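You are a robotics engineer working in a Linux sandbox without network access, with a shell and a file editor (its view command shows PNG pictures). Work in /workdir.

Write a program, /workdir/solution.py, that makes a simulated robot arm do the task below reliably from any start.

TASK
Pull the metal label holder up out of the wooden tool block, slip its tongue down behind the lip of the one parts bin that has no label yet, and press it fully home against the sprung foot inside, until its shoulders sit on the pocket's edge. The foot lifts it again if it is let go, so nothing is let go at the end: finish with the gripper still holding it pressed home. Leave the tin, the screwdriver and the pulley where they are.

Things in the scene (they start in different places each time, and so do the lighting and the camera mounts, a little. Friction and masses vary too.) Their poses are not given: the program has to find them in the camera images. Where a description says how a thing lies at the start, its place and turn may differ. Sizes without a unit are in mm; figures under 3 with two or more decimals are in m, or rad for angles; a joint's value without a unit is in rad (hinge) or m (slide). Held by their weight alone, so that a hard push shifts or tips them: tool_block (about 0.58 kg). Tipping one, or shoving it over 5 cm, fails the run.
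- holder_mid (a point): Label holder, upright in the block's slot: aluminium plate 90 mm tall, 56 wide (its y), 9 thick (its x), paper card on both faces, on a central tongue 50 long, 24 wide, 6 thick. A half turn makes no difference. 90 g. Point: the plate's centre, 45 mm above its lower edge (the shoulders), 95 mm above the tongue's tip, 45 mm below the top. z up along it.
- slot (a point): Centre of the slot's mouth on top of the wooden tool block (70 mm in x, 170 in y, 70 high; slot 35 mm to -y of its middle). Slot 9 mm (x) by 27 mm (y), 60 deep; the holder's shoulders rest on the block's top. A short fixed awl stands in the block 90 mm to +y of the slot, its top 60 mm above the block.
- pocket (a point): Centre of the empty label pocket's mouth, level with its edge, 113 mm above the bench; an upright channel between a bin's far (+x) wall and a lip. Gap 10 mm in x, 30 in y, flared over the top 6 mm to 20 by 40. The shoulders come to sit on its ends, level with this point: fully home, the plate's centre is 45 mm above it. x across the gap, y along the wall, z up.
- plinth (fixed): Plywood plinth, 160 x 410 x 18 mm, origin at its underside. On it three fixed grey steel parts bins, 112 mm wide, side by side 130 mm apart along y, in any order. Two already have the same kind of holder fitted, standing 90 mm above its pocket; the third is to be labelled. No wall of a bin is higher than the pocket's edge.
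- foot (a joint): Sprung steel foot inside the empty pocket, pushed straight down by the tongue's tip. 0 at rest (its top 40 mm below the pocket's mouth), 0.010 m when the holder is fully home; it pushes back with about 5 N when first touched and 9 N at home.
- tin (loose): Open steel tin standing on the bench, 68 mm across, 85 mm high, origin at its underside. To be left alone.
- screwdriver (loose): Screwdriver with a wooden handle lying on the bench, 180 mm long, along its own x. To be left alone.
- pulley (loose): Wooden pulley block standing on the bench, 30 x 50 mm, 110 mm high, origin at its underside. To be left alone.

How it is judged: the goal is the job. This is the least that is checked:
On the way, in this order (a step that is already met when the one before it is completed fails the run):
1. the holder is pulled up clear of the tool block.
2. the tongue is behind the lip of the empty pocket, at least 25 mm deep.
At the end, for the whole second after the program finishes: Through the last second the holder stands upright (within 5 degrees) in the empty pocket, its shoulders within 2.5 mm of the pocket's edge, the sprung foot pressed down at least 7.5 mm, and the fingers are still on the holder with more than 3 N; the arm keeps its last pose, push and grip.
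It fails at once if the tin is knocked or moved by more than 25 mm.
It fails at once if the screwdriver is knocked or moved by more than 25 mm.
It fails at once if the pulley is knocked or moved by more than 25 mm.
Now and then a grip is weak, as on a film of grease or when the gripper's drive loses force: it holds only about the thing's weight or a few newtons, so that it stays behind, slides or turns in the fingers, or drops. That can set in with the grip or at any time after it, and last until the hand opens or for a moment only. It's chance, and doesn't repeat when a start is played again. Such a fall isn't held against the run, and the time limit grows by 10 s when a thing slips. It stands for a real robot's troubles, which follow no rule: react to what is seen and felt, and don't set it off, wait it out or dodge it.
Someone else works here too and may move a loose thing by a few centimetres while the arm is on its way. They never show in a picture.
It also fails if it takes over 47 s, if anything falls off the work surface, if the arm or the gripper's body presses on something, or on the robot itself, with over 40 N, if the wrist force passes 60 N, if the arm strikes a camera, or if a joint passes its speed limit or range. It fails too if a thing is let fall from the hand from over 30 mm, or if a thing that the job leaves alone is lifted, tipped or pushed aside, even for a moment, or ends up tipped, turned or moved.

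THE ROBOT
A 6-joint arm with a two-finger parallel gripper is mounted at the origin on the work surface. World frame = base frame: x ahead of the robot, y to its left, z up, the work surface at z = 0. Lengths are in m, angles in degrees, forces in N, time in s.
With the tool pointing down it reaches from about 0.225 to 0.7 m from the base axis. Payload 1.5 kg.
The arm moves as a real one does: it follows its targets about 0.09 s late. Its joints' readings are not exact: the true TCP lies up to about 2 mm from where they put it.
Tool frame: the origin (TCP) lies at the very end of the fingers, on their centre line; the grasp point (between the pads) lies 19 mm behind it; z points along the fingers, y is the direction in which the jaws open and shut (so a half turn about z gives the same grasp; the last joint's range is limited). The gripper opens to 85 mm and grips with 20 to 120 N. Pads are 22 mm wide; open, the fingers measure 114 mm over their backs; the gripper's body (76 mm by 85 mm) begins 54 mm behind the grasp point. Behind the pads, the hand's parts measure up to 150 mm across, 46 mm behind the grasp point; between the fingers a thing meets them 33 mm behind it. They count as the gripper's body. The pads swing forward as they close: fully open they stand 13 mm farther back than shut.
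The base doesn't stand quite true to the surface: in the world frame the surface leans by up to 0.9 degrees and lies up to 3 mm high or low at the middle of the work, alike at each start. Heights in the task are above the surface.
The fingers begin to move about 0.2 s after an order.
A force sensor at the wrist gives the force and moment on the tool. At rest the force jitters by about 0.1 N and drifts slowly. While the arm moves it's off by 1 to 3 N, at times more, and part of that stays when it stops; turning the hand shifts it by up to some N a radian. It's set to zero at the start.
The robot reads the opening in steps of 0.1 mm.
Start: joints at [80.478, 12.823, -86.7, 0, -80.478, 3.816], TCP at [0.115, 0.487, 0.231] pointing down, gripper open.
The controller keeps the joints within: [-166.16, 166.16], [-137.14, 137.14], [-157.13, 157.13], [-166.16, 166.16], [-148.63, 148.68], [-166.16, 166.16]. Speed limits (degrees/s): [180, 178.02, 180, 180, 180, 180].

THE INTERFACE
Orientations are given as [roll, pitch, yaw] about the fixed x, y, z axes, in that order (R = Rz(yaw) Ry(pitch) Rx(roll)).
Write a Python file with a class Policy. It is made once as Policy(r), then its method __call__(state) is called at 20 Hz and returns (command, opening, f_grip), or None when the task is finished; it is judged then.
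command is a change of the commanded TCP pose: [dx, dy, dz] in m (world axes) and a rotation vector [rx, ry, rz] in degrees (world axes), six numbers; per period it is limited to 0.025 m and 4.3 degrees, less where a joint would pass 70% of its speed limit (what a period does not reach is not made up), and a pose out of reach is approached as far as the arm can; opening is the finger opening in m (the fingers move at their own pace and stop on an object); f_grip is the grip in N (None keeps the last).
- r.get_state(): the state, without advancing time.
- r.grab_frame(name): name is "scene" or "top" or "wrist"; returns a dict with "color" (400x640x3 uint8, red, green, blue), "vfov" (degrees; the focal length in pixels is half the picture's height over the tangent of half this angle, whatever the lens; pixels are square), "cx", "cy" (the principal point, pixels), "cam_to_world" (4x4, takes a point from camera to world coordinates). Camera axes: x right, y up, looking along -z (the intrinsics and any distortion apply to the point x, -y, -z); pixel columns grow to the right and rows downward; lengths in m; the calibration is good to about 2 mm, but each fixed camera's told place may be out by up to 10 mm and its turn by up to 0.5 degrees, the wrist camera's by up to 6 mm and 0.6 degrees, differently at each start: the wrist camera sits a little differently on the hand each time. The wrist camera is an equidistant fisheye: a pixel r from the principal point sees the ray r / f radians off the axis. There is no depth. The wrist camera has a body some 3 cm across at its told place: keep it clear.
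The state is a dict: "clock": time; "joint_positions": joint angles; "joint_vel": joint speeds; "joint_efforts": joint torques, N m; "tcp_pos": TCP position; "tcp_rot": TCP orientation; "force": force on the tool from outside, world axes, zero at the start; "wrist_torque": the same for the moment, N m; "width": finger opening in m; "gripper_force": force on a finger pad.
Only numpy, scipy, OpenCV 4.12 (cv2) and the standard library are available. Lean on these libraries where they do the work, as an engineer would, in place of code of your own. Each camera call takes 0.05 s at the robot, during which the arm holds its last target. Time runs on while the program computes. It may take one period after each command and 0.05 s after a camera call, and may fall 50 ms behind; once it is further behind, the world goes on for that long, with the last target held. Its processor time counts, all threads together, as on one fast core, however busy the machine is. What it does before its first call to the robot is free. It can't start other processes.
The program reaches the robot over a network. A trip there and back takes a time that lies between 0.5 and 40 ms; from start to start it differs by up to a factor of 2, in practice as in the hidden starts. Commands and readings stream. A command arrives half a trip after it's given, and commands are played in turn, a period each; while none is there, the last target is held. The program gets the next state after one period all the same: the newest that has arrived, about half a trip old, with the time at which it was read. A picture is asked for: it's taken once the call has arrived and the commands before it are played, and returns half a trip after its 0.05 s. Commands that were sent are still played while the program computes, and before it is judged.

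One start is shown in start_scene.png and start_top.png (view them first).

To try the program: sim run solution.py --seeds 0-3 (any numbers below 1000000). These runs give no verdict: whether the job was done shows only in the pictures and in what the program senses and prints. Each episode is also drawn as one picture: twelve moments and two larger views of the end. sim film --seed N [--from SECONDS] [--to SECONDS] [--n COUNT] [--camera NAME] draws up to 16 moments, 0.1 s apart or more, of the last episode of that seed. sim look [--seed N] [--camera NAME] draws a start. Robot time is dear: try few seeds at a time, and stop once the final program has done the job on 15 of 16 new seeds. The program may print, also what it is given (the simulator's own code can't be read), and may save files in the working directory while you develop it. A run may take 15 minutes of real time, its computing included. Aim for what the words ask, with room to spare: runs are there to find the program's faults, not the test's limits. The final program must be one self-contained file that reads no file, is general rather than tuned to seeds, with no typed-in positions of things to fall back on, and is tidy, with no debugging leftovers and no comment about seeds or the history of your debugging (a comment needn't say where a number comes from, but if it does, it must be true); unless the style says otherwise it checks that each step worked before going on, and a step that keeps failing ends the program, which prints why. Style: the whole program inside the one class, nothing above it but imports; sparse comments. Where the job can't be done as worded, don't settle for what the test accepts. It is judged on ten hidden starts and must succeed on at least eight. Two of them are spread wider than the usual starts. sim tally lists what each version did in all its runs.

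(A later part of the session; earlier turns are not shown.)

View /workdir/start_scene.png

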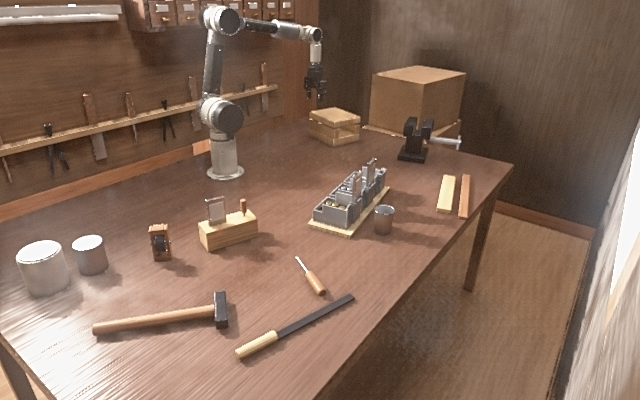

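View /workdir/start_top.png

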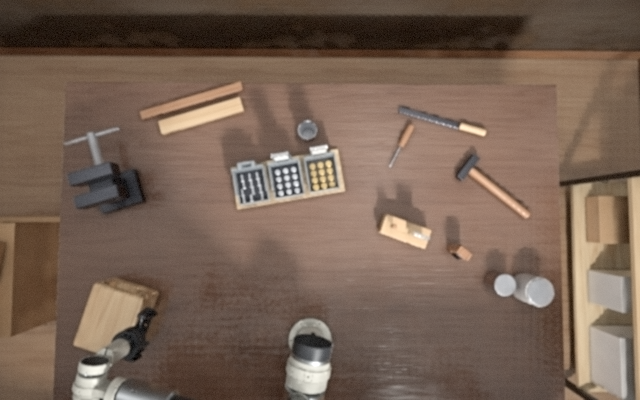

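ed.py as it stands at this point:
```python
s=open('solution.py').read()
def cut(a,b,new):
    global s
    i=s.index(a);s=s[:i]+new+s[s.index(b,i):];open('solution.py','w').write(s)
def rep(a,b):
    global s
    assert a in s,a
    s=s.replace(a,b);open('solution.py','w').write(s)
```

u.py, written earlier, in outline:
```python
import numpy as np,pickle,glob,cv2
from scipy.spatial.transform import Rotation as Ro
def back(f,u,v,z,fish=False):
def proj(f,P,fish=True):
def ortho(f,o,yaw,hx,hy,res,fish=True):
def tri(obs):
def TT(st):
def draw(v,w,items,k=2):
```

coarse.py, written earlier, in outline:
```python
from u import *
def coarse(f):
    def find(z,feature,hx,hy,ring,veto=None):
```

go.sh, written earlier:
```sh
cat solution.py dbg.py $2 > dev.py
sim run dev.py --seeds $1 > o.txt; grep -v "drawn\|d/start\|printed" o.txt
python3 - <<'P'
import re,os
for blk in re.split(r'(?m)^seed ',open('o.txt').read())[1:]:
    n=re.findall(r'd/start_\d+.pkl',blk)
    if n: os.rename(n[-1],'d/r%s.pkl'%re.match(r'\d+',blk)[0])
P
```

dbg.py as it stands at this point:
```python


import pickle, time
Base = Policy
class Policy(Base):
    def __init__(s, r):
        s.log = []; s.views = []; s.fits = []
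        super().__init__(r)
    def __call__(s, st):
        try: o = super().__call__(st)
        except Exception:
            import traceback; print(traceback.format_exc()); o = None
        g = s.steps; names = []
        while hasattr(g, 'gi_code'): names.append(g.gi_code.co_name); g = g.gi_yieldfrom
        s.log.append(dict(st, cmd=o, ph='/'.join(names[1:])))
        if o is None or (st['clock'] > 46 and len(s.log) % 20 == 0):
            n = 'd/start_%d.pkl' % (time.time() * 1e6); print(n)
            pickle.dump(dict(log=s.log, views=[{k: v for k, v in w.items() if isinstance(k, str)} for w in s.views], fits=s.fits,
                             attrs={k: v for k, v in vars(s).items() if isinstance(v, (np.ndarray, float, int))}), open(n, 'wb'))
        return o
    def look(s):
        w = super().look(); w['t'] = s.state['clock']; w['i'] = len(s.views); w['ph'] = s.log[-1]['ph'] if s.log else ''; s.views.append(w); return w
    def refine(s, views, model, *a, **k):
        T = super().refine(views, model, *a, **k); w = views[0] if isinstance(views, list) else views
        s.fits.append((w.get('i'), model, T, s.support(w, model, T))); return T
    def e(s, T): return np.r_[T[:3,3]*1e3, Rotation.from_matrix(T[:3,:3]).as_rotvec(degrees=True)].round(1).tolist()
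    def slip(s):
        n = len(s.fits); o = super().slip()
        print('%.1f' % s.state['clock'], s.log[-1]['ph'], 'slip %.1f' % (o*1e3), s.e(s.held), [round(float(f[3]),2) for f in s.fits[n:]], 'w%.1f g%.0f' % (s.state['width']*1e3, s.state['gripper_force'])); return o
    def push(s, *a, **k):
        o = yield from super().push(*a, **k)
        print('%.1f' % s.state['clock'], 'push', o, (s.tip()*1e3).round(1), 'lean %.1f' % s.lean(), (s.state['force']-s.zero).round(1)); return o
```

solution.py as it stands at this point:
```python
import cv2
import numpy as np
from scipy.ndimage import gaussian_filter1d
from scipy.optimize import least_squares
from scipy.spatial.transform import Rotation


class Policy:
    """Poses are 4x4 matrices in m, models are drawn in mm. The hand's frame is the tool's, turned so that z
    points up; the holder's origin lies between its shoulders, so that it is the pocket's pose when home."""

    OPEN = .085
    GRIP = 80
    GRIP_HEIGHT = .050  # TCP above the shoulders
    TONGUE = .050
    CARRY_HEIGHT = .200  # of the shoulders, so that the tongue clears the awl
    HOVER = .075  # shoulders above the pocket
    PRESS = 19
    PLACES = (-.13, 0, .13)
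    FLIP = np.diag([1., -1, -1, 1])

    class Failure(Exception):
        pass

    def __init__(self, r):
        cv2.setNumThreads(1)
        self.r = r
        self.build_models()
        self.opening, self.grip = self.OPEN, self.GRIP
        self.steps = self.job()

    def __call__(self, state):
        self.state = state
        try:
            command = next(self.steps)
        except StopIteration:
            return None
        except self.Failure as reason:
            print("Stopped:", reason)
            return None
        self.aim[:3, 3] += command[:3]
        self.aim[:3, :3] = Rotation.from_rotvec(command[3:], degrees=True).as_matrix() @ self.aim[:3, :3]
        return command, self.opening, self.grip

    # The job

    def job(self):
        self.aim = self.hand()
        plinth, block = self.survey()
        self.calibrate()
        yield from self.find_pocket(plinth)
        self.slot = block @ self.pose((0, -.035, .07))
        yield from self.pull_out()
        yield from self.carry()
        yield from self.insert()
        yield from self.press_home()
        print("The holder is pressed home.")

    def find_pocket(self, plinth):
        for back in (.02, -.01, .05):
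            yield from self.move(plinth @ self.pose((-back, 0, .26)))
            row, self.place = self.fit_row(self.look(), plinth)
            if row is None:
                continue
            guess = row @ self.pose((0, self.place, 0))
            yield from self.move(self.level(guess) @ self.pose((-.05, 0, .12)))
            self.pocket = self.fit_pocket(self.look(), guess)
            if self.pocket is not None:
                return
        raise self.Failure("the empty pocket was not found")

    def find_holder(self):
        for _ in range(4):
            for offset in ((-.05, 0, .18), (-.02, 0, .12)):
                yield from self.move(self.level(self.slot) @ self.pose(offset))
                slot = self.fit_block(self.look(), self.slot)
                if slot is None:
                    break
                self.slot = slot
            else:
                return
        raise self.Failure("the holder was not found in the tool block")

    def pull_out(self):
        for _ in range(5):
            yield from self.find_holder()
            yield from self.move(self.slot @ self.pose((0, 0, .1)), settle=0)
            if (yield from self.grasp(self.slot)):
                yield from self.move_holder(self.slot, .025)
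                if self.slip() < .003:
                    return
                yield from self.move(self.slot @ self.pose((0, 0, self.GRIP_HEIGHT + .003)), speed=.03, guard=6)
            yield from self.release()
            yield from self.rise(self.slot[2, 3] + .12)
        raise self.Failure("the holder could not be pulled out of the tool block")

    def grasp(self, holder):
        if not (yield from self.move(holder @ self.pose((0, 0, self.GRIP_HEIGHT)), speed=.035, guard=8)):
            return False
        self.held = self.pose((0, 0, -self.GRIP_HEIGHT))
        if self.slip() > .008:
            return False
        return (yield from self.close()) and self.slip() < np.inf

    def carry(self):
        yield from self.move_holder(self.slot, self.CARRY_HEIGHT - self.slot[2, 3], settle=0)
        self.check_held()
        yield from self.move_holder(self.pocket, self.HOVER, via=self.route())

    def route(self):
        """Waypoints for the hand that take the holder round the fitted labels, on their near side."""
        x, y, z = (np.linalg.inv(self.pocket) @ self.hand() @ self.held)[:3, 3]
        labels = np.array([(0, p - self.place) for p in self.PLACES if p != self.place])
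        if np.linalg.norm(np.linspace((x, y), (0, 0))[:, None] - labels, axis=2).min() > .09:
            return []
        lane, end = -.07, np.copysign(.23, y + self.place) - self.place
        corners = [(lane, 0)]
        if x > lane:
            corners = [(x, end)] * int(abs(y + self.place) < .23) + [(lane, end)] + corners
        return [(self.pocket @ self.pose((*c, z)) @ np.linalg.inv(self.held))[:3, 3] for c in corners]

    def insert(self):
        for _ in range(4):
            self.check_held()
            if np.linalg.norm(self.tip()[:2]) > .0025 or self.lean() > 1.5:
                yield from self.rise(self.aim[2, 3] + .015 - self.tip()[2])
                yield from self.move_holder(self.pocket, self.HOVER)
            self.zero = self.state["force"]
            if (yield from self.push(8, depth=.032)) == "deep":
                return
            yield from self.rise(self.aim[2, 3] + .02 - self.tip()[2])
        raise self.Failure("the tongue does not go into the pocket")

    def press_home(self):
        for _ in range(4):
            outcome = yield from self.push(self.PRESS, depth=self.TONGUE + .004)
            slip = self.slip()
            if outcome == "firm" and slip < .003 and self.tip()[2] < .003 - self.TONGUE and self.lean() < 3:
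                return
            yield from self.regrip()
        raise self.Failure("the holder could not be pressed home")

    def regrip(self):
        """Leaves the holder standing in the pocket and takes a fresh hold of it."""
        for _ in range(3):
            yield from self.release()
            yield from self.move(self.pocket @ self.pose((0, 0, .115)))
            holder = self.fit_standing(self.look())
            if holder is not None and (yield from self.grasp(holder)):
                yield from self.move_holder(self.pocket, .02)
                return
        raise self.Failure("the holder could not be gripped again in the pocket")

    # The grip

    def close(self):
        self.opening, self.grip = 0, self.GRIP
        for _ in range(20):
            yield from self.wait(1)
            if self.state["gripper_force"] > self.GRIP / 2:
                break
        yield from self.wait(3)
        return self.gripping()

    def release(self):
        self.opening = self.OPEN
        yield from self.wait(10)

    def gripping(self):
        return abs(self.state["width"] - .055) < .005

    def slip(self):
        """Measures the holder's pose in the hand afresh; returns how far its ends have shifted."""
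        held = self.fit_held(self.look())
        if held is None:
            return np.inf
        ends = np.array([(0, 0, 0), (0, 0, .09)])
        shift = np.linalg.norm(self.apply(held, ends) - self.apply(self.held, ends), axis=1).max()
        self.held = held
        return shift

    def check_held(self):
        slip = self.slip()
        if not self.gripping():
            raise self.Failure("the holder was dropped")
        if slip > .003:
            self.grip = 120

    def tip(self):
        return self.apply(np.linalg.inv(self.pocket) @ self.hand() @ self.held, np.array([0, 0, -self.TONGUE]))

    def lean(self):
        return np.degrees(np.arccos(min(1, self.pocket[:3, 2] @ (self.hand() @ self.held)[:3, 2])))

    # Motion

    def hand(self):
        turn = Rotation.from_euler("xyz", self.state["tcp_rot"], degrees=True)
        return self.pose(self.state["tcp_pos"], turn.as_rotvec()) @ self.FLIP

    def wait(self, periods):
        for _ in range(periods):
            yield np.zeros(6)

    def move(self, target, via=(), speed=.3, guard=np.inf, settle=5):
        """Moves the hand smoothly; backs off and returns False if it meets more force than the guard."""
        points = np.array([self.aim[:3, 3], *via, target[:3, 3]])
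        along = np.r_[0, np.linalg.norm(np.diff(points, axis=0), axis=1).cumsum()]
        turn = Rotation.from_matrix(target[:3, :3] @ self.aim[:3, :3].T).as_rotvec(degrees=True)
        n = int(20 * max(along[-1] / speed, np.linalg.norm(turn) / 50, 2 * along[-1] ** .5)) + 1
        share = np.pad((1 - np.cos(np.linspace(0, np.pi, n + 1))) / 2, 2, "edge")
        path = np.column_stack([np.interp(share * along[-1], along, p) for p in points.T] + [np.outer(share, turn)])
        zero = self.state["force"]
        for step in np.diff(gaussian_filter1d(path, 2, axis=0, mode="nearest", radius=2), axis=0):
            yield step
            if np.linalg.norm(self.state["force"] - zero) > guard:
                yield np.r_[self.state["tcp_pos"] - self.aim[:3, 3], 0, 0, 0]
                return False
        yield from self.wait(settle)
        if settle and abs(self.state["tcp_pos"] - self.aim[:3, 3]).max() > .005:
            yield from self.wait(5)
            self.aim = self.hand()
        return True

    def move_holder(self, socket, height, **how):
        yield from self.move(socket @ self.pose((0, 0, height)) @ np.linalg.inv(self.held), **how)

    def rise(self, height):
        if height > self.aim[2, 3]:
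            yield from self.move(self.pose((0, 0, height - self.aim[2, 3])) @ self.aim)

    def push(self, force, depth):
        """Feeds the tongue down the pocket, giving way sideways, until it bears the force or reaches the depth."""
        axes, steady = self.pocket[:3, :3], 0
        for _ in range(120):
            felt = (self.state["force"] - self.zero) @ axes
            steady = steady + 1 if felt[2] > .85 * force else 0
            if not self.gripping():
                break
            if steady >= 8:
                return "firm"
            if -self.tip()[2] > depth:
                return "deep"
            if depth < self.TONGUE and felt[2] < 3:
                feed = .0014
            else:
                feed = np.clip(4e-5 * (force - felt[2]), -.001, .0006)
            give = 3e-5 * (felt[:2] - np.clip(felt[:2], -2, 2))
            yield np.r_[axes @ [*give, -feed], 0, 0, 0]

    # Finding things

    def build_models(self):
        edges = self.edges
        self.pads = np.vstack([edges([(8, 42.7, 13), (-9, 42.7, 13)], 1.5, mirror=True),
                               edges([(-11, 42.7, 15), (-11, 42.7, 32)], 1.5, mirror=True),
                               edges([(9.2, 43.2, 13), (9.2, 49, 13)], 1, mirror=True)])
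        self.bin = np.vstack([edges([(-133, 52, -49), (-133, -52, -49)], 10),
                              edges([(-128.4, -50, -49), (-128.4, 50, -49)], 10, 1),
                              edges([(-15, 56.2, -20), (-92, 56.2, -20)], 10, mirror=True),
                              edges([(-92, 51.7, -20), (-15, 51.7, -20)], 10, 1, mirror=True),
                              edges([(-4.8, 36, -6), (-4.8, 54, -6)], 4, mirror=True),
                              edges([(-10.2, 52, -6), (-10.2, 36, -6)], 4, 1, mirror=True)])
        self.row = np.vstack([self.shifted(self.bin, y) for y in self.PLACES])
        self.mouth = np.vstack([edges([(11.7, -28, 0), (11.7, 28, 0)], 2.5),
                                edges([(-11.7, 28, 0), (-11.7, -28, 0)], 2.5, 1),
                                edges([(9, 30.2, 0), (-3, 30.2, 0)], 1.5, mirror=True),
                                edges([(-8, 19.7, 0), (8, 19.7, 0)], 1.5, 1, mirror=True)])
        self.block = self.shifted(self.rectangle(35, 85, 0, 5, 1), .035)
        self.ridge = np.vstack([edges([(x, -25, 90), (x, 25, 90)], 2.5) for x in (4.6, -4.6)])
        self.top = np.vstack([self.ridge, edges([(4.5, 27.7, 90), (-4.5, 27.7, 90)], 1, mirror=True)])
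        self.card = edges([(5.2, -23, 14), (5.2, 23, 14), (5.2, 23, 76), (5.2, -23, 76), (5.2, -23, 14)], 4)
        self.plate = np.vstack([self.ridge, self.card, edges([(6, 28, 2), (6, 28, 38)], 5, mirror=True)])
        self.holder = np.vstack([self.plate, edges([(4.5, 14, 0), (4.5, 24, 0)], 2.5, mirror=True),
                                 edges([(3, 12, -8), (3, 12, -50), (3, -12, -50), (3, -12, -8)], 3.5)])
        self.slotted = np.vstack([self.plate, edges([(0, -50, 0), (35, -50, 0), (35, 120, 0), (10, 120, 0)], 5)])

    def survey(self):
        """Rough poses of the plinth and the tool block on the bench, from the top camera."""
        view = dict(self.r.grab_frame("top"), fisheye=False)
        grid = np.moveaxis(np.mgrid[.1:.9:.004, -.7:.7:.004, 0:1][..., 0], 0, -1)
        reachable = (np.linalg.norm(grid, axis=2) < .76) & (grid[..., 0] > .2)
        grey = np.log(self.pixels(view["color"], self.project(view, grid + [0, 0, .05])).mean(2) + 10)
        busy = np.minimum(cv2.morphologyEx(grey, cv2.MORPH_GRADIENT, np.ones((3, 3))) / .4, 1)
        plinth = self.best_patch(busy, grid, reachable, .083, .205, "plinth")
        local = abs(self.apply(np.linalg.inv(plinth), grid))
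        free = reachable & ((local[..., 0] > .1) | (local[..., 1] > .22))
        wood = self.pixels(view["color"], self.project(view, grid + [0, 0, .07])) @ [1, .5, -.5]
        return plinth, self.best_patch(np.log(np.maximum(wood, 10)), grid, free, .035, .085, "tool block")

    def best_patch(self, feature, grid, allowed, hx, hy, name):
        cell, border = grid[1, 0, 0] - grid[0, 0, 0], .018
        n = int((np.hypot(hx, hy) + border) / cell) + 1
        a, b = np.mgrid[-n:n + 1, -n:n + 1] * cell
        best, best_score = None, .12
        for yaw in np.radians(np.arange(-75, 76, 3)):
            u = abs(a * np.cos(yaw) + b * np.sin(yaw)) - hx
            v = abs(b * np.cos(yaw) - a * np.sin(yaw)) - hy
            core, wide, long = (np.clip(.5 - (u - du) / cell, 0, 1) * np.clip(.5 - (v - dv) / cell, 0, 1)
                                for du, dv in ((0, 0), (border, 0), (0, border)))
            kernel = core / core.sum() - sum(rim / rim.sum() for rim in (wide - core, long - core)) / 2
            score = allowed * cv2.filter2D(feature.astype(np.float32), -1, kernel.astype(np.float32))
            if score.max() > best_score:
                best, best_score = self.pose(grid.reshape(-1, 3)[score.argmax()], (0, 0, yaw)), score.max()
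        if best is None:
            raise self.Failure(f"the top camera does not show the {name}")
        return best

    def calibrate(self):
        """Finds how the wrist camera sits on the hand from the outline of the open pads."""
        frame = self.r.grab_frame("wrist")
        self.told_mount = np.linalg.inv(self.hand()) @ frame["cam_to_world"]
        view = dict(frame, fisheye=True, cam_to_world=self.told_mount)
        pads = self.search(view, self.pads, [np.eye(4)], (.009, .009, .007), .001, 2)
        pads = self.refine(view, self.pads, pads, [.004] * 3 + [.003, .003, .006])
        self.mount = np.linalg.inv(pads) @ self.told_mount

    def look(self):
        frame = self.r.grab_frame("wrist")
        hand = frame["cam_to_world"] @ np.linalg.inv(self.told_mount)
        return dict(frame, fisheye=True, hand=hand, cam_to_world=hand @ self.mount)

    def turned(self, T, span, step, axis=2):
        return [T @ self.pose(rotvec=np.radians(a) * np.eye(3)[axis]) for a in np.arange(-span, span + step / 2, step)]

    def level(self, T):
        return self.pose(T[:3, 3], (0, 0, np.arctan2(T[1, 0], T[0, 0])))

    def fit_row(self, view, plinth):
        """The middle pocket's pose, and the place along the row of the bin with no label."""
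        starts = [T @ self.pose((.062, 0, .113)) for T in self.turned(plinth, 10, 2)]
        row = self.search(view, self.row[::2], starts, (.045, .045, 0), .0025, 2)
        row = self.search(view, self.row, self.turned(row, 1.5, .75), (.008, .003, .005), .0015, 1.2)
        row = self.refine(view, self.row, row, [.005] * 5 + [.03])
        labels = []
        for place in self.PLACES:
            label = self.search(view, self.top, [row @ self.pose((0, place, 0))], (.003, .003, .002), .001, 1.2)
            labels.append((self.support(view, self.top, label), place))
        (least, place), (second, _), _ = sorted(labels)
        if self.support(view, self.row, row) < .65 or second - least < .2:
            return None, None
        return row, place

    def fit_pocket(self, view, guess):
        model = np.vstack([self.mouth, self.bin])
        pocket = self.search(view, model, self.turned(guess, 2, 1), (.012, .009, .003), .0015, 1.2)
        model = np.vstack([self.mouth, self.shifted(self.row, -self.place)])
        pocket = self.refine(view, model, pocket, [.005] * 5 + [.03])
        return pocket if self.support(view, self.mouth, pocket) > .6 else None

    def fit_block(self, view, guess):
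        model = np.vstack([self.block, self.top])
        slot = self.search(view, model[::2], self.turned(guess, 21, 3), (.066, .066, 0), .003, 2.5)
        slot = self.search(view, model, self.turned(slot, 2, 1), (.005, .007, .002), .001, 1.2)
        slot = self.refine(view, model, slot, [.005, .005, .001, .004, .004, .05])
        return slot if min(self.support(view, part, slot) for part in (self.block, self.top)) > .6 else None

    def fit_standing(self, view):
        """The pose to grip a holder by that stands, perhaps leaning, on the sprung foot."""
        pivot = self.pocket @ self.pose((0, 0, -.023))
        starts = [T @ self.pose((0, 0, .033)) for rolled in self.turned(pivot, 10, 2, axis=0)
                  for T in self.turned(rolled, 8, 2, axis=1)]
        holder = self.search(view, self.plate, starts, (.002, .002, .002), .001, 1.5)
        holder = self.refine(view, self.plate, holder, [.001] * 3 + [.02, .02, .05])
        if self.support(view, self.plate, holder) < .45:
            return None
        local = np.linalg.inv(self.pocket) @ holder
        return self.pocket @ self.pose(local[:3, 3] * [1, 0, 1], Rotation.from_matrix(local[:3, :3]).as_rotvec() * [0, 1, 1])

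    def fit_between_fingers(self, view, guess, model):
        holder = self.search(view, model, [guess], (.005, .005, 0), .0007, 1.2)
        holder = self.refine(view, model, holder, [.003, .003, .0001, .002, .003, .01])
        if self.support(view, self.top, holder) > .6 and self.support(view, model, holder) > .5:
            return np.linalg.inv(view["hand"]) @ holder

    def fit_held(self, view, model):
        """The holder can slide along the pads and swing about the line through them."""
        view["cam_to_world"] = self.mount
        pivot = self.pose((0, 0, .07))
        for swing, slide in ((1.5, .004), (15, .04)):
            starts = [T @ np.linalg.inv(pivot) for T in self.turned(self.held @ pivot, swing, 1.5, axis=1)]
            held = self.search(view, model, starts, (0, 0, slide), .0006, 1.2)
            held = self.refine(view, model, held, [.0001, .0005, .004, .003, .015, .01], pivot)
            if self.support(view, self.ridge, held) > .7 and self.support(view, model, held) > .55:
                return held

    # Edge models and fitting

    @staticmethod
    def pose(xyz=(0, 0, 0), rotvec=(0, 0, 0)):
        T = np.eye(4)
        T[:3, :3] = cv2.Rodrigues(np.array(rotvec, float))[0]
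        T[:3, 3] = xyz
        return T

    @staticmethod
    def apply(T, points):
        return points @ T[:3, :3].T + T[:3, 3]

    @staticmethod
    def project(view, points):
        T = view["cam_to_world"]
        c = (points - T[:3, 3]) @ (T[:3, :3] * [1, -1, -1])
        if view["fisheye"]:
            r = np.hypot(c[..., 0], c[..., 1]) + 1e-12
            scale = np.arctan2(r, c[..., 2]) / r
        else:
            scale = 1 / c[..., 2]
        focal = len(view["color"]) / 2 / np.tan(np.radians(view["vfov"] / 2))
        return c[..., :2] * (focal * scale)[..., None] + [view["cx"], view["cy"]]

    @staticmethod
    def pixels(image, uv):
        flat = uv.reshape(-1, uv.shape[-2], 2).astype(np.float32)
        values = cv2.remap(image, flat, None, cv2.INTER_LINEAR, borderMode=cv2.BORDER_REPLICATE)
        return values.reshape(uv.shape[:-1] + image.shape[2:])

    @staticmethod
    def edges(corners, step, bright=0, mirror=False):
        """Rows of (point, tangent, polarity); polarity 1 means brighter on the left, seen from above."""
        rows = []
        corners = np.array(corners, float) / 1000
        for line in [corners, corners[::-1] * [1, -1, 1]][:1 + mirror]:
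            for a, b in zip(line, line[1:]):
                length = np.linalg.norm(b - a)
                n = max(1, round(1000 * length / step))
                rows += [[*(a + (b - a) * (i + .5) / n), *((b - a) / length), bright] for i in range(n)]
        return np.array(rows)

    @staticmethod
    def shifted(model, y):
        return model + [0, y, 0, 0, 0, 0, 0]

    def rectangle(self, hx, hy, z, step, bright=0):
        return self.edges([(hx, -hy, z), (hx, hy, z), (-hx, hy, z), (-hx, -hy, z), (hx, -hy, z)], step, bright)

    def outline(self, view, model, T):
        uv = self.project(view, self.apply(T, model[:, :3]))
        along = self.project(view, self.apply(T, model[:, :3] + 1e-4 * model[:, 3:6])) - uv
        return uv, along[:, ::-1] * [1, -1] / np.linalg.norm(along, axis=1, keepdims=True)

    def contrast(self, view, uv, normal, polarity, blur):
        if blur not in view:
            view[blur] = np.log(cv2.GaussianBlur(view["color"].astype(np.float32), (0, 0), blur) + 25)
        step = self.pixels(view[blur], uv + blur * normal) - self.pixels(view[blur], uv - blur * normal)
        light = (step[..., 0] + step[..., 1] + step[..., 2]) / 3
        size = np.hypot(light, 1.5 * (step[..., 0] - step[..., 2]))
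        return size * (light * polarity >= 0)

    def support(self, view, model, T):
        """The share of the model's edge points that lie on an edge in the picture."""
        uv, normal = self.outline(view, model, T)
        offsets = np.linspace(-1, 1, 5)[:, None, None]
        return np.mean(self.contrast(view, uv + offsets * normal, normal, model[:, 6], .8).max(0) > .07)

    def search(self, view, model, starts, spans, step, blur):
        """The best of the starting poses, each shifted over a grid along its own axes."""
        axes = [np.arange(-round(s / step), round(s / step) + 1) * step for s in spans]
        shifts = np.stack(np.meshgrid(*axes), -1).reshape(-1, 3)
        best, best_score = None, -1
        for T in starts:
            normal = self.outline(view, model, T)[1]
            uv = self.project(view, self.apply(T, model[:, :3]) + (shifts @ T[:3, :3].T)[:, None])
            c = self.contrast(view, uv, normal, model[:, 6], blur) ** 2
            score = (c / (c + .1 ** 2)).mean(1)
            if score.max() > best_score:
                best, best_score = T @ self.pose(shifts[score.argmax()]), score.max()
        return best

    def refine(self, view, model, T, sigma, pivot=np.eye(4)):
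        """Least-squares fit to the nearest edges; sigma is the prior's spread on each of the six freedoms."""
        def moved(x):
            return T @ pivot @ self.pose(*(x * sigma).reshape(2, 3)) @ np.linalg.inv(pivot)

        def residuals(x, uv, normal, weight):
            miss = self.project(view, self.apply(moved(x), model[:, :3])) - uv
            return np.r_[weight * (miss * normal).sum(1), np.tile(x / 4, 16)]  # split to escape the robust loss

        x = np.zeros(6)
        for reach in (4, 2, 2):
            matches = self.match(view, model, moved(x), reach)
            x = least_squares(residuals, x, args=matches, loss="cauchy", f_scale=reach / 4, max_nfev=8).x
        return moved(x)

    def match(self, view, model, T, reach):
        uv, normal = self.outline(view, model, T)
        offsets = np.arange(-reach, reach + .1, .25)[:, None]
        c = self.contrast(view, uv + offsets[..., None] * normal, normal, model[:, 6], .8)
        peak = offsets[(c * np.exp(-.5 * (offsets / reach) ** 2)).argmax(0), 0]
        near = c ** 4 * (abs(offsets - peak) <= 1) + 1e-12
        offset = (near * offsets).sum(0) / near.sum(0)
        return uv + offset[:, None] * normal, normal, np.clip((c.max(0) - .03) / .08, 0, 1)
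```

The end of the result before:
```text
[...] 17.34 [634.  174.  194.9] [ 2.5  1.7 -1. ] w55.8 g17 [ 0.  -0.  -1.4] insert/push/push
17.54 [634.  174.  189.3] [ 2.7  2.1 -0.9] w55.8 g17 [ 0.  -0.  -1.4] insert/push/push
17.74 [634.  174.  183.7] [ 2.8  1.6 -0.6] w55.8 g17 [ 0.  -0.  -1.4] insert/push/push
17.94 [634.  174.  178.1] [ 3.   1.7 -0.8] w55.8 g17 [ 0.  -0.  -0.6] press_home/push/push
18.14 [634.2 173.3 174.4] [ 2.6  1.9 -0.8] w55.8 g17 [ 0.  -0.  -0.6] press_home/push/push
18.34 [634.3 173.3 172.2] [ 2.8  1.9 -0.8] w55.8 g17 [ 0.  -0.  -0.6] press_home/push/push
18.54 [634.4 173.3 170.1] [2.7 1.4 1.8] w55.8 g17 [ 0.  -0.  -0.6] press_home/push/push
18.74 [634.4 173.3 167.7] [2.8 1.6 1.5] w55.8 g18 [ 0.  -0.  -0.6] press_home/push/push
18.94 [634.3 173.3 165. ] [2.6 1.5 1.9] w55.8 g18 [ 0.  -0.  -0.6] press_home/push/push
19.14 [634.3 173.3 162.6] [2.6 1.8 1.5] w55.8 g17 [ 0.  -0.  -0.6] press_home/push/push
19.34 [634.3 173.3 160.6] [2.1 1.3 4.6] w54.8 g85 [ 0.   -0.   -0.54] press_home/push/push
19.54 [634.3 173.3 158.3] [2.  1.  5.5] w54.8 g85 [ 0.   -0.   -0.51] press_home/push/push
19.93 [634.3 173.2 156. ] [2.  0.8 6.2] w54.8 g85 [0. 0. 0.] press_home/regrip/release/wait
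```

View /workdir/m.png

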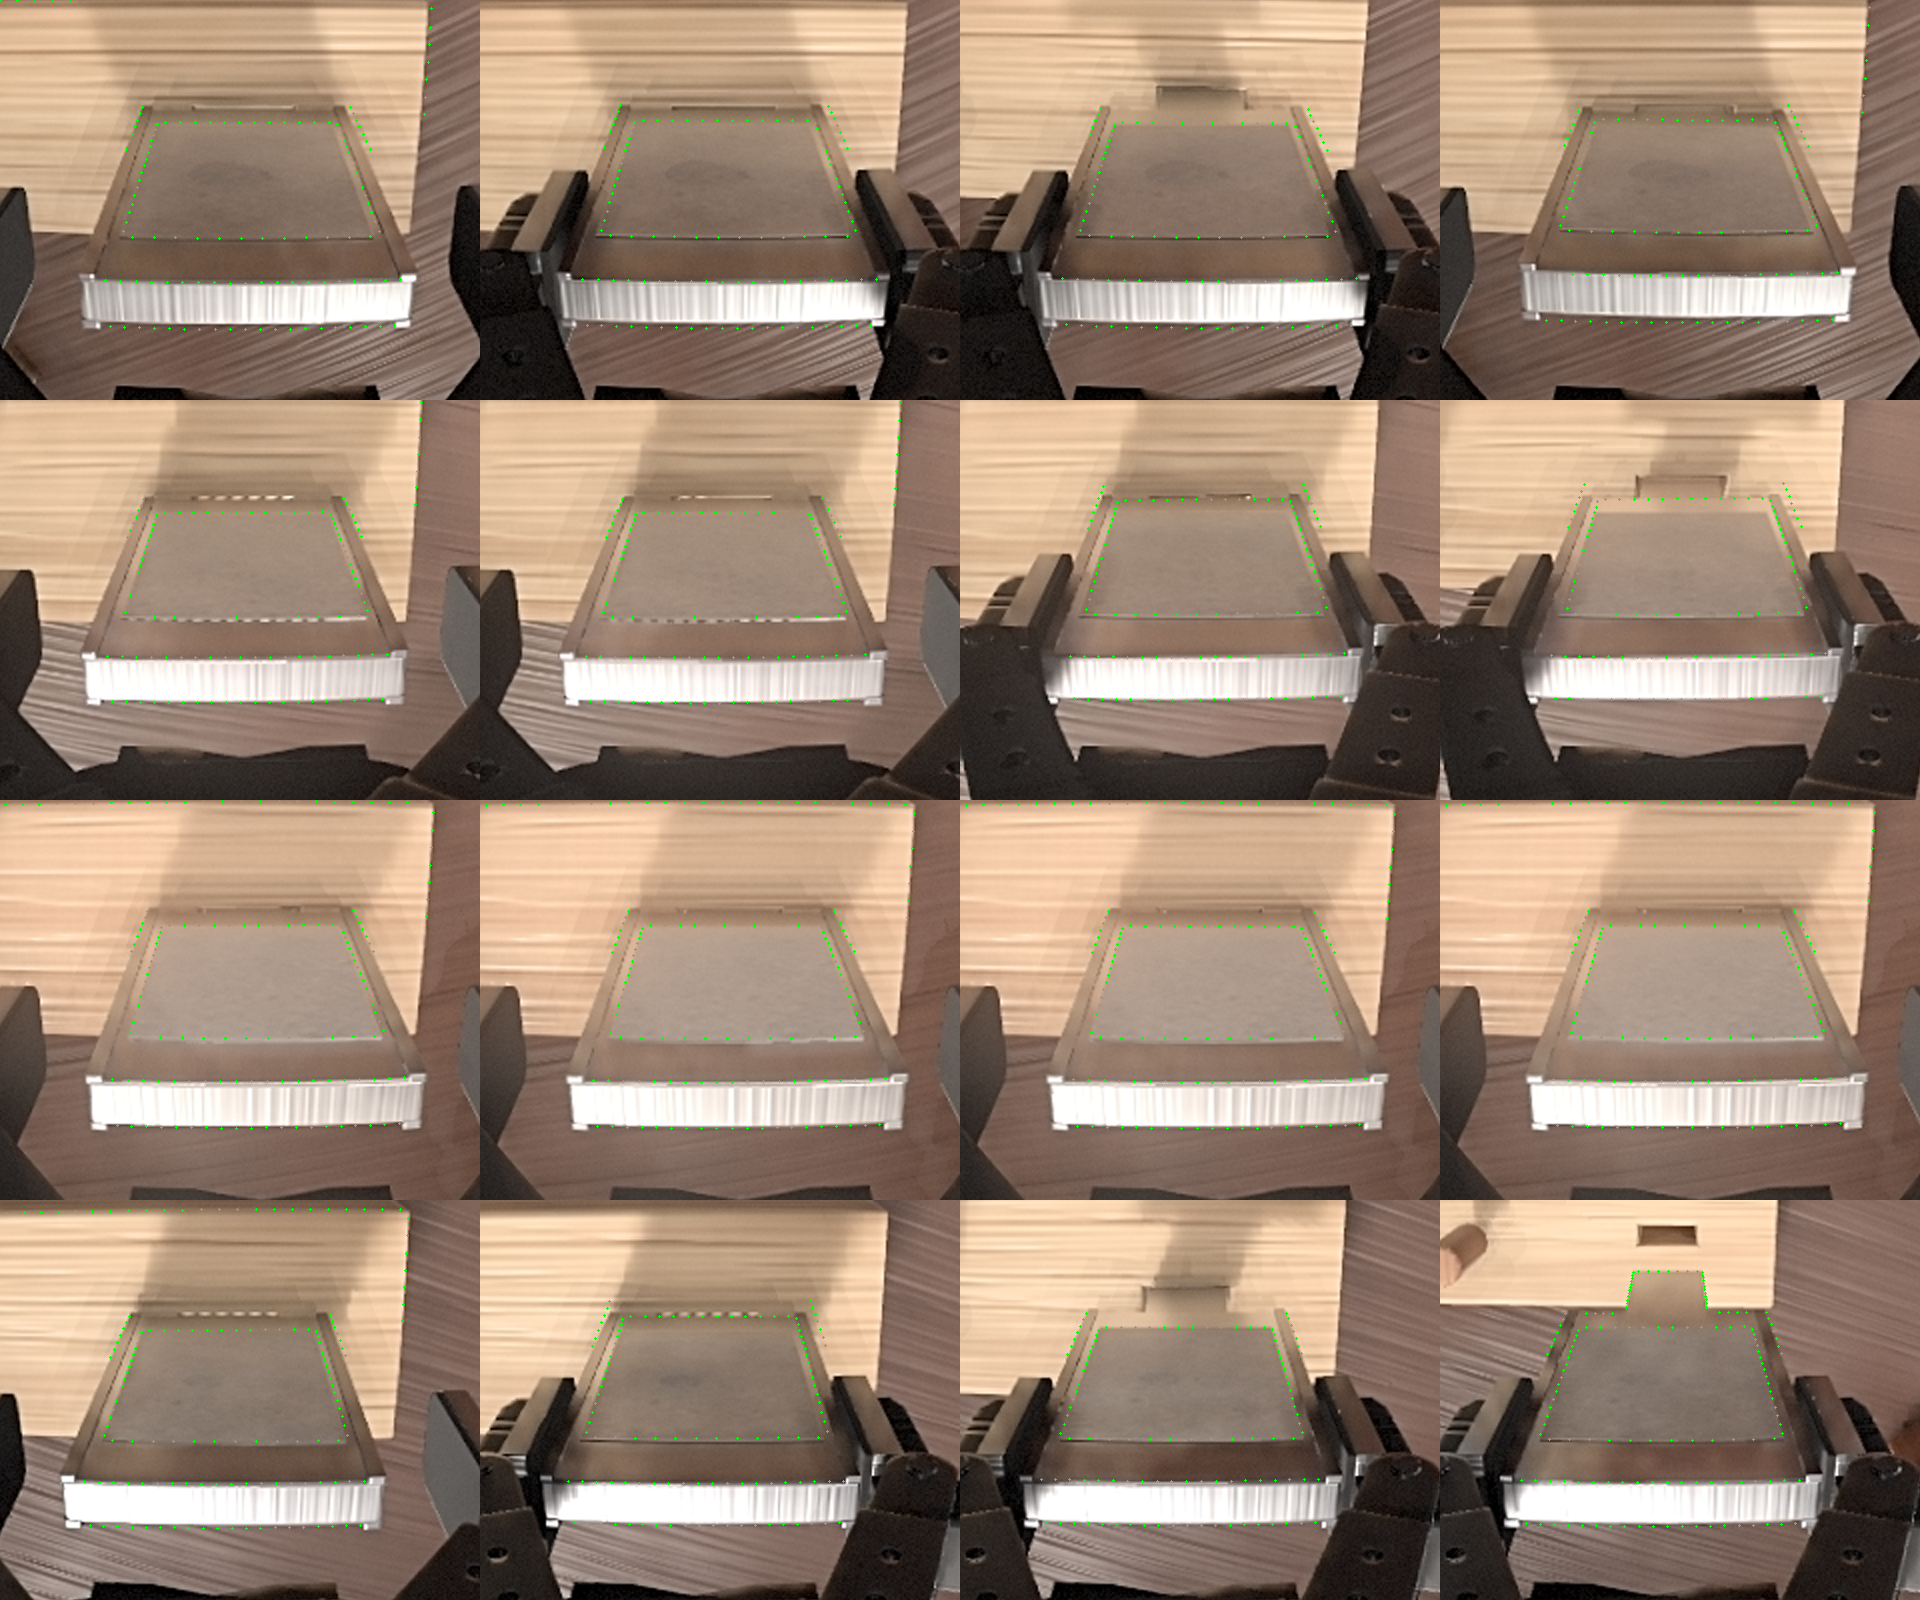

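```bash
cd /workdir; python3 - <<'E'
from ed import *
cut('        yield from self.pull_out()\n','    def find_pocket','''        for _ in range(3):
            yield from self.pull_out()
            if (yield from self.carry()):
                break
        else:
            raise self.Failure("the holder keeps falling back into the tool block")
        yield from self.insert()
        yield from self.press_home()
        print("The holder is pressed home.")

''')
cut('    def pull_out','    def route','''    def pull_out(self):
        for _ in range(4):
            yield from self.find_holder()
            yield from self.move(self.slot @ self.pose((0, 0, .1)), settle=0)
            for _ in range(3):
                if not (yield from self.grasp(self.slot, self.slotted)):
                    break
                yield from self.move_holder(self.slot, .025)
                if self.slip(self.plate, swings=False) < .003 and self.firm():
                    return
                yield from self.move(self.slot @ self.pose((0, 0, self.GRIP_HEIGHT + .003)), speed=.03, guard=6)
                yield from self.release()
            yield from self.release()
            yield from self.rise(self.slot[2, 3] + .12)
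        raise self.Failure("the holder could not be pulled out of the tool block")

    def grasp(self, holder, model):
        if not (yield from self.move(holder @ self.pose((0, 0, self.GRIP_HEIGHT)), speed=.035, guard=8)):
            return False
        self.held = self.fit_between_fingers(self.look(), holder, model)
        if self.held is None:
            return False
        self.held[1, 3] = 0  # the jaws centre it
        return (yield from self.close())

    def carry(self):
        yield from self.move_holder(self.slot, self.CARRY_HEIGHT - self.slot[2, 3], settle=0)
        self.slip(self.holder)
        if not self.gripping():
            yield from self.release()
            return False
        yield from self.move_holder(self.pocket, self.HOVER, via=self.route())
        return True

''')
cut('    def insert','    # The grip','''    def insert(self):
        for _ in range(4):
            self.slip(self.holder)
            if not self.gripping():
                yield from self.regrip()
                return
            if np.linalg.norm(self.tip()[:2]) > .0025 or self.lean() > 1.5:
                yield from self.rise(self.aim[2, 3] + .015 - self.tip()[2])
                yield from self.move_holder(self.pocket, self.HOVER)
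            self.zero = self.state["force"]
            if (yield from self.push(8, depth=.032)) == "deep":
                return
            yield from self.rise(self.aim[2, 3] + .02 - self.tip()[2])
        raise self.Failure("the tongue does not go into the pocket")

    def press_home(self):
        for attempt in range(4):
            if attempt:
                yield from self.regrip()
            if (yield from self.push(self.PRESS, depth=self.TONGUE + .005)) == "stopped":
                slip = self.slip(self.plate, swings=False)
                if slip < .003 and self.firm() and self.tip()[2] < .002 - self.TONGUE and self.lean() < 3:
                    return
        raise self.Failure("the holder could not be pressed home")

    def regrip(self):
        """Leaves the holder standing in the pocket and takes a fresh hold of it."""
        for _ in range(3):
            yield from self.release()
            yield from self.move(self.pocket @ self.pose((0, 0, .115)))
            holder = self.fit_standing(self.look())
            if holder is not None and (yield from self.grasp(holder, self.plate)):
                yield from self.move_holder(self.pocket, .018)
                self.zero = self.state["force"]
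                return
        raise self.Failure("the holder slipped from the hand and could not be taken up again at the pocket")

''')
cut('    def slip','    def tip','''    def firm(self):
        return self.gripping() and self.state["gripper_force"] > self.GRIP / 2

    def slip(self, model, swings=True):
        """Measures the holder's pose in the hand afresh; returns how far its ends have shifted."""
        held = self.fit_held(self.look(), model, swings) if self.gripping() else None
        if held is None:
            return np.inf
        ends = np.array([(0, 0, 0), (0, 0, .09)])
        shift = np.linalg.norm(self.apply(held, ends) - self.apply(self.held, ends), axis=1).max()
        self.held = held
        if shift > .003:
            self.grip = self.FULL_GRIP
        return shift

''')
rep('return "firm"','return "stopped"')
rep('''            if self.state["gripper_force"] > self.GRIP / 2:
''','''            if self.firm():
''')
rep('    GRIP = 80\n','    GRIP, FULL_GRIP = 80, 120\n')
rep('''        self.aim[:3, 3] += command''','''        if self.opening == 0 and was_firm and not self.firm():
            self.grip = self.FULL_GRIP
        self.aim[:3, 3] += command''')
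rep('''        self.state = state
''','''        was_firm = self.firm()
        self.state = state
''')
rep('''        self.build_models()
        self.opening''','''        self.build_models()
        self.state = r.get_state()
        self.opening''')
cut('    def fit_held','    # Edge models','''    def fit_held(self, view, model, swings):
        """The holder can slide along the pads and, when its tongue is free, swing between them."""
        view["cam_to_world"] = self.mount
        pivot = self.pose((0, 0, .07))
        sigma = [.0001, .0003, .004, .003, .015 if swings else .001, .01]
        for swing, slide in ((3, .005), (15, .04)):
            starts = self.turned(self.held @ pivot, swing if swings else 0, 1, axis=1)
            held = self.search(view, model, [T @ np.linalg.inv(pivot) for T in starts], (0, 0, slide), .0006, 1.2)
            held = self.refine(view, model, held, sigma, pivot)
            if self.support(view, self.ridge, held) > .75 and self.support(view, model, held) > .6:
                return held

''')
E
sed -i 's/def slip(s):/def slip(s,*a,**k):/; s/super().slip()/super().slip(*a,**k)/' dbg.py
bash go.sh 3,4,9,11,12,13,14,15
```

```text
seed 3: ran (19.1 s, 0.85 s of it while the program computed)
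  peaks (forces smoothed over 0.04 s; joint_speed as a share of its limit): {'wrist_N': 22.33, 'joint_speed': 0.34}
    11.0 pull_out/move_holder/move/wait slip 0.8 [0.3, -0.8, -50.8, 0.0, -0.1, -0.3] [0.78] w54.7 g84
    12.0 carry/move_holder/move slip 1.0 [-0.3, 0.0, -50.7, 0.1, 0.3, -0.3] [0.99] w54.7 g84
    13.5 carry/move_holder/move/wait slip 0.7 [-0.3, 0.1, -51.5, 0.1, 0.3, -0.1] [0.95] w54.7 g84
    15.7 push deep [  0.2   0.4 -32.3] lean 0.1 [ 0.2 -0.3  0. ]
    17.7 push stopped [  1.1   0.2 -48.9] lean 0.3 [-3.3  2.2 23.2]
    17.7 press_home/push/push slip 1.3 [-1.1, 0.2, -52.5, 0.1, 0.3, 0.4] [0.96] w54.7 g86
    The holder is pressed home.
seed 4: ran (20.58 s, 0.89 s of it while the program computed)
  peaks (forces smoothed over 0.04 s; joint_speed as a share of its limit): {'wrist_N': 18.23, 'joint_speed': 0.49}
    11.5 pull_out/move_holder/move/wait slip 1.0 [-0.3, -0.1, -51.7, 0.0, -0.0, 0.1] [0.78] w54.8 g84
    12.5 carry/move_holder/move slip 0.5 [-0.0, -0.1, -52.0, -0.0, -0.3, 0.2] [0.81] w54.8 g84
    14.8 carry/move_holder/move/wait slip 0.4 [0.0, -0.1, -51.7, -0.1, -0.3, -0.1] [0.97] w54.8 g84
    17.0 push deep [  0.2   0.1 -32.4] lean 0.1 [0.6 0.1 0.4]
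    19.2 push stopped [  1.3   0.4 -51.2] lean 0.3 [-3.2 -0.5 19.1]
    19.2 press_home/push/push slip 0.4 [0.0, -0.0, -52.0, -0.0, -0.3, -0.0] [0.8] w54.8 g86
    The holder is pressed home.
seed 9: ran (20.69 s, 1.01 s of it while the program computed)
  peaks (forces smoothed over 0.04 s; joint_speed as a share of its limit): {'wrist_N': 19.49, 'joint_speed': 0.34}
    11.9 pull_out/move_holder/move/wait slip 0.6 [-0.6, -0.0, -51.3, 0.0, 0.4, 0.0] [0.68] w54.8 g84
    12.8 carry/move_holder/move slip 0.5 [-0.3, -0.2, -51.7, -0.1, 0.1, -0.0] [0.96] w54.8 g84
    15.1 carry/move_holder/move/wait slip 0.3 [-0.5, -0.3, -51.5, -0.1, 0.3, -0.0] [0.96] w54.8 g84
    17.4 push deep [  0.6   0.4 -33. ] lean 0.1 [ 0.1 -0.4  0.7]
    19.3 push stopped [  0.7   0.5 -51. ] lean 0.1 [-2.5 -1.2 20.7]
    19.3 press_home/push/push slip 0.2 [-0.6, -0.3, -51.7, -0.1, 0.3, -0.0] [0.95] w54.8 g86
    The holder is pressed home.
seed 11: ran (19.67 s, 0.97 s of it while the program computed)
  peaks (forces smoothed over 0.04 s; joint_speed as a share of its limit): {'wrist_N': 18.67, 'joint_speed': 0.28}
    11.4 pull_out/move_holder/move/wait slip 0.9 [-0.5, 0.1, -51.5, -0.1, 0.7, 0.4] [0.82] w54.8 g84
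    12.4 carry/move_holder/move slip 0.8 [0.2, -0.0, -51.8, -0.2, 0.1, 0.5] [0.97] w54.8 g84
    13.9 carry/move_holder/move/wait slip 0.3 [-0.0, -0.1, -51.7, -0.2, 0.3, 0.5] [0.96] w54.8 g84
    16.2 push deep [ -0.3   0.5 -32.7] lean 0.1 [ 0.2 -0.3 -0.2]
    18.3 push stopped [  0.8   0.3 -50.5] lean 0.1 [-2.9  0.2 19.3]
    18.3 press_home/push/push slip 0.1 [-0.0, -0.0, -51.8, -0.2, 0.3, 0.7] [0.95] w54.8 g86
    The holder is pressed home.
seed 12: ran (20.57 s, 0.99 s of it while the program computed)
  peaks (forces smoothed over 0.04 s; joint_speed as a share of its limit): {'wrist_N': 19.36, 'joint_speed': 0.36}
    11.6 pull_out/move_holder/move/wait slip 1.1 [-0.3, -0.0, -51.8, 0.0, 0.2, 0.4] [0.9] w54.8 g85
    12.6 carry/move_holder/move slip 0.3 [-0.5, -0.0, -51.6, 0.1, 0.4, 0.3] [1.0] w54.8 g85
    14.8 carry/move_holder/move/wait slip 0.2 [-0.4, -0.2, -51.6, 0.1, 0.3, 0.4] [0.97] w54.8 g85
    17.1 push deep [  0.5  -0.1 -32.5] lean 0.2 [-0.2 -0.  -0.2]
    19.2 push stopped [  1.4  -0.  -50.8] lean 0.3 [-2.8 -1.5 20.3]
    19.2 press_home/push/push slip 0.1 [-0.5, -0.2, -51.5, 0.1, 0.3, 0.6] [0.95] w54.8 g87
    The holder is pressed home.
seed 13: ran (20.57 s, 0.84 s of it while the program computed)
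  peaks (forces smoothed over 0.04 s; joint_speed as a share of its limit): {'wrist_N': 20.59, 'joint_speed': 0.38}
    11.6 pull_out/move_holder/move/wait slip 1.4 [-0.8, 0.0, -52.0, 0.0, 0.3, 0.0] [0.67] w54.8 g85
    12.6 carry/move_holder/move slip 0.1 [-0.8, -0.0, -52.0, -0.0, 0.3, 0.1] [0.97] w54.8 g85
    14.8 carry/move_holder/move/wait slip 0.1 [-0.8, -0.1, -52.0, -0.1, 0.3, 0.1] [0.95] w54.8 g85
    17.2 push deep [  0.5   0.1 -32.9] lean 0.2 [-0.3  0.4 -0.3]
    19.2 push stopped [  1.    0.2 -51.6] lean 0.2 [-3.  -1.8 20.5]
    19.2 press_home/push/push slip 0.1 [-0.9, -0.1, -51.9, -0.1, 0.3, -0.0] [0.89] w54.8 g86
    The holder is pressed home.
seed 14: ran (20.65 s, 0.92 s of it while the program computed)
  peaks (forces smoothed over 0.04 s; joint_speed as a share of its limit): {'wrist_N': 20.17, 'joint_speed': 0.39}
    11.6 pull_out/move_holder/move/wait slip 0.6 [-0.6, 0.1, -51.2, 0.0, 0.8, 0.2] [0.77] w54.8 g85
    12.5 carry/move_holder/move slip 0.2 [-0.5, -0.0, -51.3, -0.0, 0.7, 0.3] [1.0] w54.8 g85
    15.0 carry/move_holder/move/wait slip 0.4 [-0.5, -0.1, -50.9, -0.1, 0.6, 0.5] [0.97] w54.8 g85
    17.3 push deep [  0.4  -0.1 -32.6] lean 0.2 [0.1 0.2 0. ]
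    19.3 push stopped [  1.4   0.2 -49.1] lean 0.3 [-2.2 -2.5 18.9]
    19.3 press_home/push/push slip 0.2 [-0.6, -0.1, -50.8, -0.0, 0.7, 1.1] [0.95] w54.8 g86
    The holder is pressed home.
seed 15: ran (22.17 s, 0.94 s of it while the program computed)
  peaks (forces smoothed over 0.04 s; joint_speed as a share of its limit): {'wrist_N': 17.85, 'joint_speed': 0.39}
    12.3 pull_out/move_holder/move/wait slip 0.9 [0.4, 0.3, -51.5, 0.1, 0.6, 0.2] [0.85] w54.8 g84
    13.2 carry/move_holder/move slip 0.3 [0.2, 0.1, -51.5, 0.0, 0.8, 0.1] [0.95] w54.8 g84
    15.9 carry/move_holder/move/wait slip 0.2 [0.1, -0.1, -51.4, -0.0, 0.8, 0.1] [0.95] w54.8 g84
    18.7 push deep [  0.1   0.3 -32.8] lean 0.1 [0.3 0.  0. ]
    20.8 push stopped [  1.2   0.3 -50. ] lean 0.3 [-2.6 -0.9 18.4]
    20.8 press_home/push/push slip 0.2 [0.0, -0.1, -51.3, 0.0, 0.8, 0.4] [0.95] w54.8 g86
    The holder is pressed home.
8 run
```

```bash
cd /workdir; python3 - <<'E'
from ed import *
cut('    def find_holder','    def pull_out','''    def find_holder(self):
        """Ends right above the holder, once two looks in a row agree on where the block stands."""
        slot = None
        for _ in range(7):
            offset = (-.05, 0, .18) if slot is None else (0, 0, .105)
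            yield from self.move(self.level(self.slot) @ self.pose(offset))
            before, slot = slot, self.fit_block(self.look(), self.level(self.slot))
            if slot is not None:
                self.slot = slot
                if before is not None and np.linalg.norm(slot[:3, 3] - before[:3, 3]) < .004:
                    return
        raise self.Failure("the holder was not found in the tool block")

''')
rep('''            yield from self.move(self.slot @ self.pose((0, 0, .1)), settle=0)
''','')
rep('speed=.035, guard=8','speed=.025, guard=6')
rep('''                if slip < .003 and self.firm() and self.tip()[2] < .002 - self.TONGUE and self.lean() < 3:
''','''                depth = -self.tip()[2]
                home = depth > self.TONGUE - .004 and depth - self.free_depth > .008
                if home and slip < .003 and self.firm() and self.lean() < 3:
''')
rep('''        axes, steady = self.pocket[:3, :3], 0
''','''        axes, steady = self.pocket[:3, :3], 0
        self.free_depth = -self.tip()[2]
''')
rep('''            if not self.gripping():
                break
            if steady''','''            if felt[2] < 3:
                self.free_depth = -self.tip()[2]
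            if not self.gripping():
                break
            if steady''')
rep('''        self.mount = np.linalg.inv(pads) @ self.told_mount
''','''        self.mount = np.linalg.inv(pads) @ self.told_mount
        return self.support(view, self.pads, pads) > .75
''')
rep('''        self.calibrate()
        yield from self.find''','''        if not self.calibrate():
            yield from self.move(plinth @ self.pose((-.05, 0, .26)))
            if not self.calibrate():
                raise self.Failure("the wrist camera does not show the finger pads")
        yield from self.find''')
E
for s in $(seq 100 159); do p=$(sim look --seed $s --camera wrist | awk '{print $2}'); mv $p d/wr$s.png; done
cat > t6.py <<'E'
from u import *
from solution import Policy
st,f=pickle.load(open('d/s0.pkl','rb'))
class R:
    def get_state(s): return st
    def grab_frame(s,n): return dict(f[n],color=cv2.imread(f"d/{'wr' if n=='wrist' else 'top'}{s.i}.png")[...,::-1].copy())
r=R();v=Policy(r);X=[];from coarse import coarse
for r.i in range(100,160):
    ok=v.calibrate();P=v.told_mount@inv(v.mount);w=dict(r.grab_frame('wrist'),fisheye=True,cam_to_world=v.told_mount)
    p,b=v.survey();c=coarse(r.grab_frame('top'))
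    X.append([ok,v.support(w,v.pads,P),*e(P),abs(p[:2,3]-c[0][:2]).max(),abs(b[:2,3]-c[2][:2]).max()])
print(np.min(X,0),np.max(X,0),np.mean(X,0),sep='\n')
E
python3 t6.py
cat > inj1.py <<'E'
    n_find = 0
    def find_holder(s):
        if not s.n_find: s.slot = s.slot @ s.pose((.035, -.035, 0), (0, 0, .2))
        yield from super().find_holder()
        s.n_find += 1
        if s.n_find == 1: s.slot = s.slot @ s.pose((0, -.03, 0)); yield from s.move(s.slot @ s.pose((0,0,.105)))
        if s.n_find == 2: s.slot = s.slot @ s.pose((.025, 0, 0)); yield from s.move(s.slot @ s.pose((0,0,.105)))
    def grasp(s, *a):
        o = yield from super().grasp(*a); print('%.1f grasp' % s.state['clock'], o); return o
E
cat > inj2.py <<'E'
    done = ()
    def move_holder(s, sock, h, **k):
        if h == .025 and 'a' not in s.done: s.done += ('a',); s.opening = .059; yield from s.wait(6)
        yield from super().move_holder(sock, h, **k)
    def insert(s):
        s.pocket = s.pocket @ s.pose((.004, -.005, 0))
        yield from super().insert()
    def press_home(s):
        s.pocket = s.pocket @ s.pose((-.004, .005, 0)); s.opening = .058
        yield from super().press_home()
E
bash go.sh 102,103 inj1.py; bash go.sh 112,126 inj2.py
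```

```text
[ 1.      0.9286 -5.61   -6.37   -5.85   -0.07    0.     -0.48    0.      0.    ]
[1.    1.    5.61  6.11  4.81  0.06  0.02  0.38  0.036 0.004]
[ 1.      0.9744 -0.0475 -0.928  -0.2958 -0.0183  0.0088 -0.0638  0.0067  0.0001]
seed 102: ran (36.11 s, 1.71 s of it while the program computed)
  peaks (forces smoothed over 0.04 s; joint_speed as a share of its limit): {'wrist_N': 30.12, 'joint_speed': 0.33}
    10.6 grasp False
    18.2 grasp False
    25.8 grasp True
    26.6 pull_out/move_holder/move/wait slip 0.6 [-0.3, -0.1, -51.2, -0.1, -0.2, -0.1] [0.92] w54.8 g84
    27.5 carry/move_holder/move slip 0.2 [-0.5, -0.3, -51.1, -0.2, -0.1, -0.0] [0.83] w54.8 g84
    30.3 carry/move_holder/move/wait slip 0.3 [-0.4, -0.4, -50.9, -0.3, -0.2, -0.1] [0.95] w54.8 g84
    32.6 push deep [  0.4   0.1 -32.8] lean 0.2 [-0.2  0.   0.1]
    34.7 push stopped [  1.4   0.3 -50.3] lean 0.3 [-3.1 -0.9 19.3]
    34.7 press_home/push/push slip 0.1 [-0.3, -0.4, -51.0, -0.3, -0.2, -0.1] [0.83] w54.8 g86
    The holder is pressed home.
seed 103: ran (34.75 s, 1.62 s of it while the program computed)
  peaks (forces smoothed over 0.04 s; joint_speed as a share of its limit): {'wrist_N': 22.02, 'joint_speed': 0.41}
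    10.0 grasp False
    17.6 grasp False
    25.3 grasp True
    26.1 pull_out/move_holder/move/wait slip 0.6 [0.1, -0.4, -51.1, -0.1, 0.2, -0.1] [0.78] w54.8 g84
    27.1 carry/move_holder/move slip 0.5 [-0.3, -0.1, -51.2, -0.0, 0.4, -0.0] [0.93] w54.8 g84
    29.0 carry/move_holder/move/wait slip 0.4 [-0.6, -0.1, -51.5, -0.0, 0.6, -0.0] [0.93] w54.8 g84
    31.3 push deep [ -0.2   0.4 -32.8] lean 0.1 [ 0.6  0.4 -0.1]
    33.3 push stopped [  0.7   0.4 -49.6] lean 0.1 [-2.8  0.4 19.1]
    33.3 press_home/push/push slip 0.2 [-0.7, -0.1, -51.7, -0.0, 0.6, -0.2] [0.85] w54.8 g86
    The holder is pressed home.
2 run
seed 112: ran (40.33 s, 0.95 s of it while the program computed)
  peaks (forces smoothed over 0.04 s; joint_speed as a share of its limit): {'wrist_N': 18.76, 'joint_speed': 0.4}
    12.3 pull_out/move_holder/move_holder/move/wait slip 25.5 [-0.7, 0.2, -76.1, -0.0, 0.2, -0.1] [0.61, 0.96] w59.0 g0
    16.2 pull_out/move_holder/move_holder/move/wait slip 25.7 [-0.4, 0.0, -75.9, -0.0, 0.2, 0.2] [0.62, 0.98] w55.9 g3
    20.1 pull_out/move_holder/move_holder/move/wait slip 1.5 [-0.6, -0.0, -51.7, -0.1, 0.2, 0.1] [1.0] w54.8 g84
    21.0 carry/move_holder/move_holder/move slip 0.1 [-0.6, -0.0, -51.8, -0.1, 0.2, 0.2] [0.97] w54.8 g84
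    23.9 carry/move_holder/move_holder/move/wait slip 0.3 [-0.5, 0.0, -52.0, -0.1, 0.1, 0.4] [0.98] w54.8 g84
    26.2 push stopped [-0.2  0.5 -6.6] lean 0.1 [-5.7  3.6 13.2]
    27.0 insert/insert/rise/move/wait slip 0.1 [-0.4, 0.1, -52.0, -0.0, 0.0, 0.5] [0.99] w54.8 g85
    29.2 push deep [ -1.6   1.2 -33.1] lean 0.1 [-2.9  4.5  1.8]
    30.9 push deep [  2.2  -3.7 -55.3] lean 0.1 [ 0.1 -0.2  1.3]
    39.0 push stopped [  1.2   0.7 -49.7] lean 0.3 [-2.8 -1.4 19.4]
    39.0 press_home/press_home/push/push slip 2.2 [-0.6, -0.6, -48.5, -0.1, 0.1, -0.0] [0.94] w54.8 g86
    The holder is pressed home.
seed 126: ran (34.97 s, 0.91 s of it while the program computed)
  peaks (forces smoothed over 0.04 s; joint_speed as a share of its limit): {'wrist_N': 20.72, 'joint_speed': 0.35}
    12.6 pull_out/move_holder/move_holder/move/wait slip 24.3 [-0.5, -0.3, -74.8, -0.0, -0.1, 0.4] [0.47, 0.92] w59.0 g0
    16.6 pull_out/move_holder/move_holder/move/wait slip 0.5 [-0.3, 0.0, -50.7, -0.0, -0.1, 0.3] [0.81] w54.8 g84
    17.6 carry/move_holder/move_holder/move slip 0.3 [-0.5, -0.2, -50.8, -0.2, -0.0, 0.3] [0.99] w54.8 g84
    20.7 carry/move_holder/move_holder/move/wait slip 0.2 [-0.4, -0.4, -50.6, -0.3, -0.1, 0.2] [0.97] w54.8 g84
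    23.7 push deep [ -1.9   1.3 -33. ] lean 0.1 [-4.6  1.6  1.9]
    25.4 push deep [  2.3  -4.7 -55. ] lean 0.1 [-0.2  0.1  1.1]
    33.6 push stopped [  1.1   0.6 -50.3] lean 0.2 [-3.1 -2.6 21.8]
    33.6 press_home/press_home/push/push slip 2.4 [-0.5, -1.0, -52.8, -0.3, 0.2, -0.7] [0.95] w54.8 g87
    The holder is pressed home.
2 run
```

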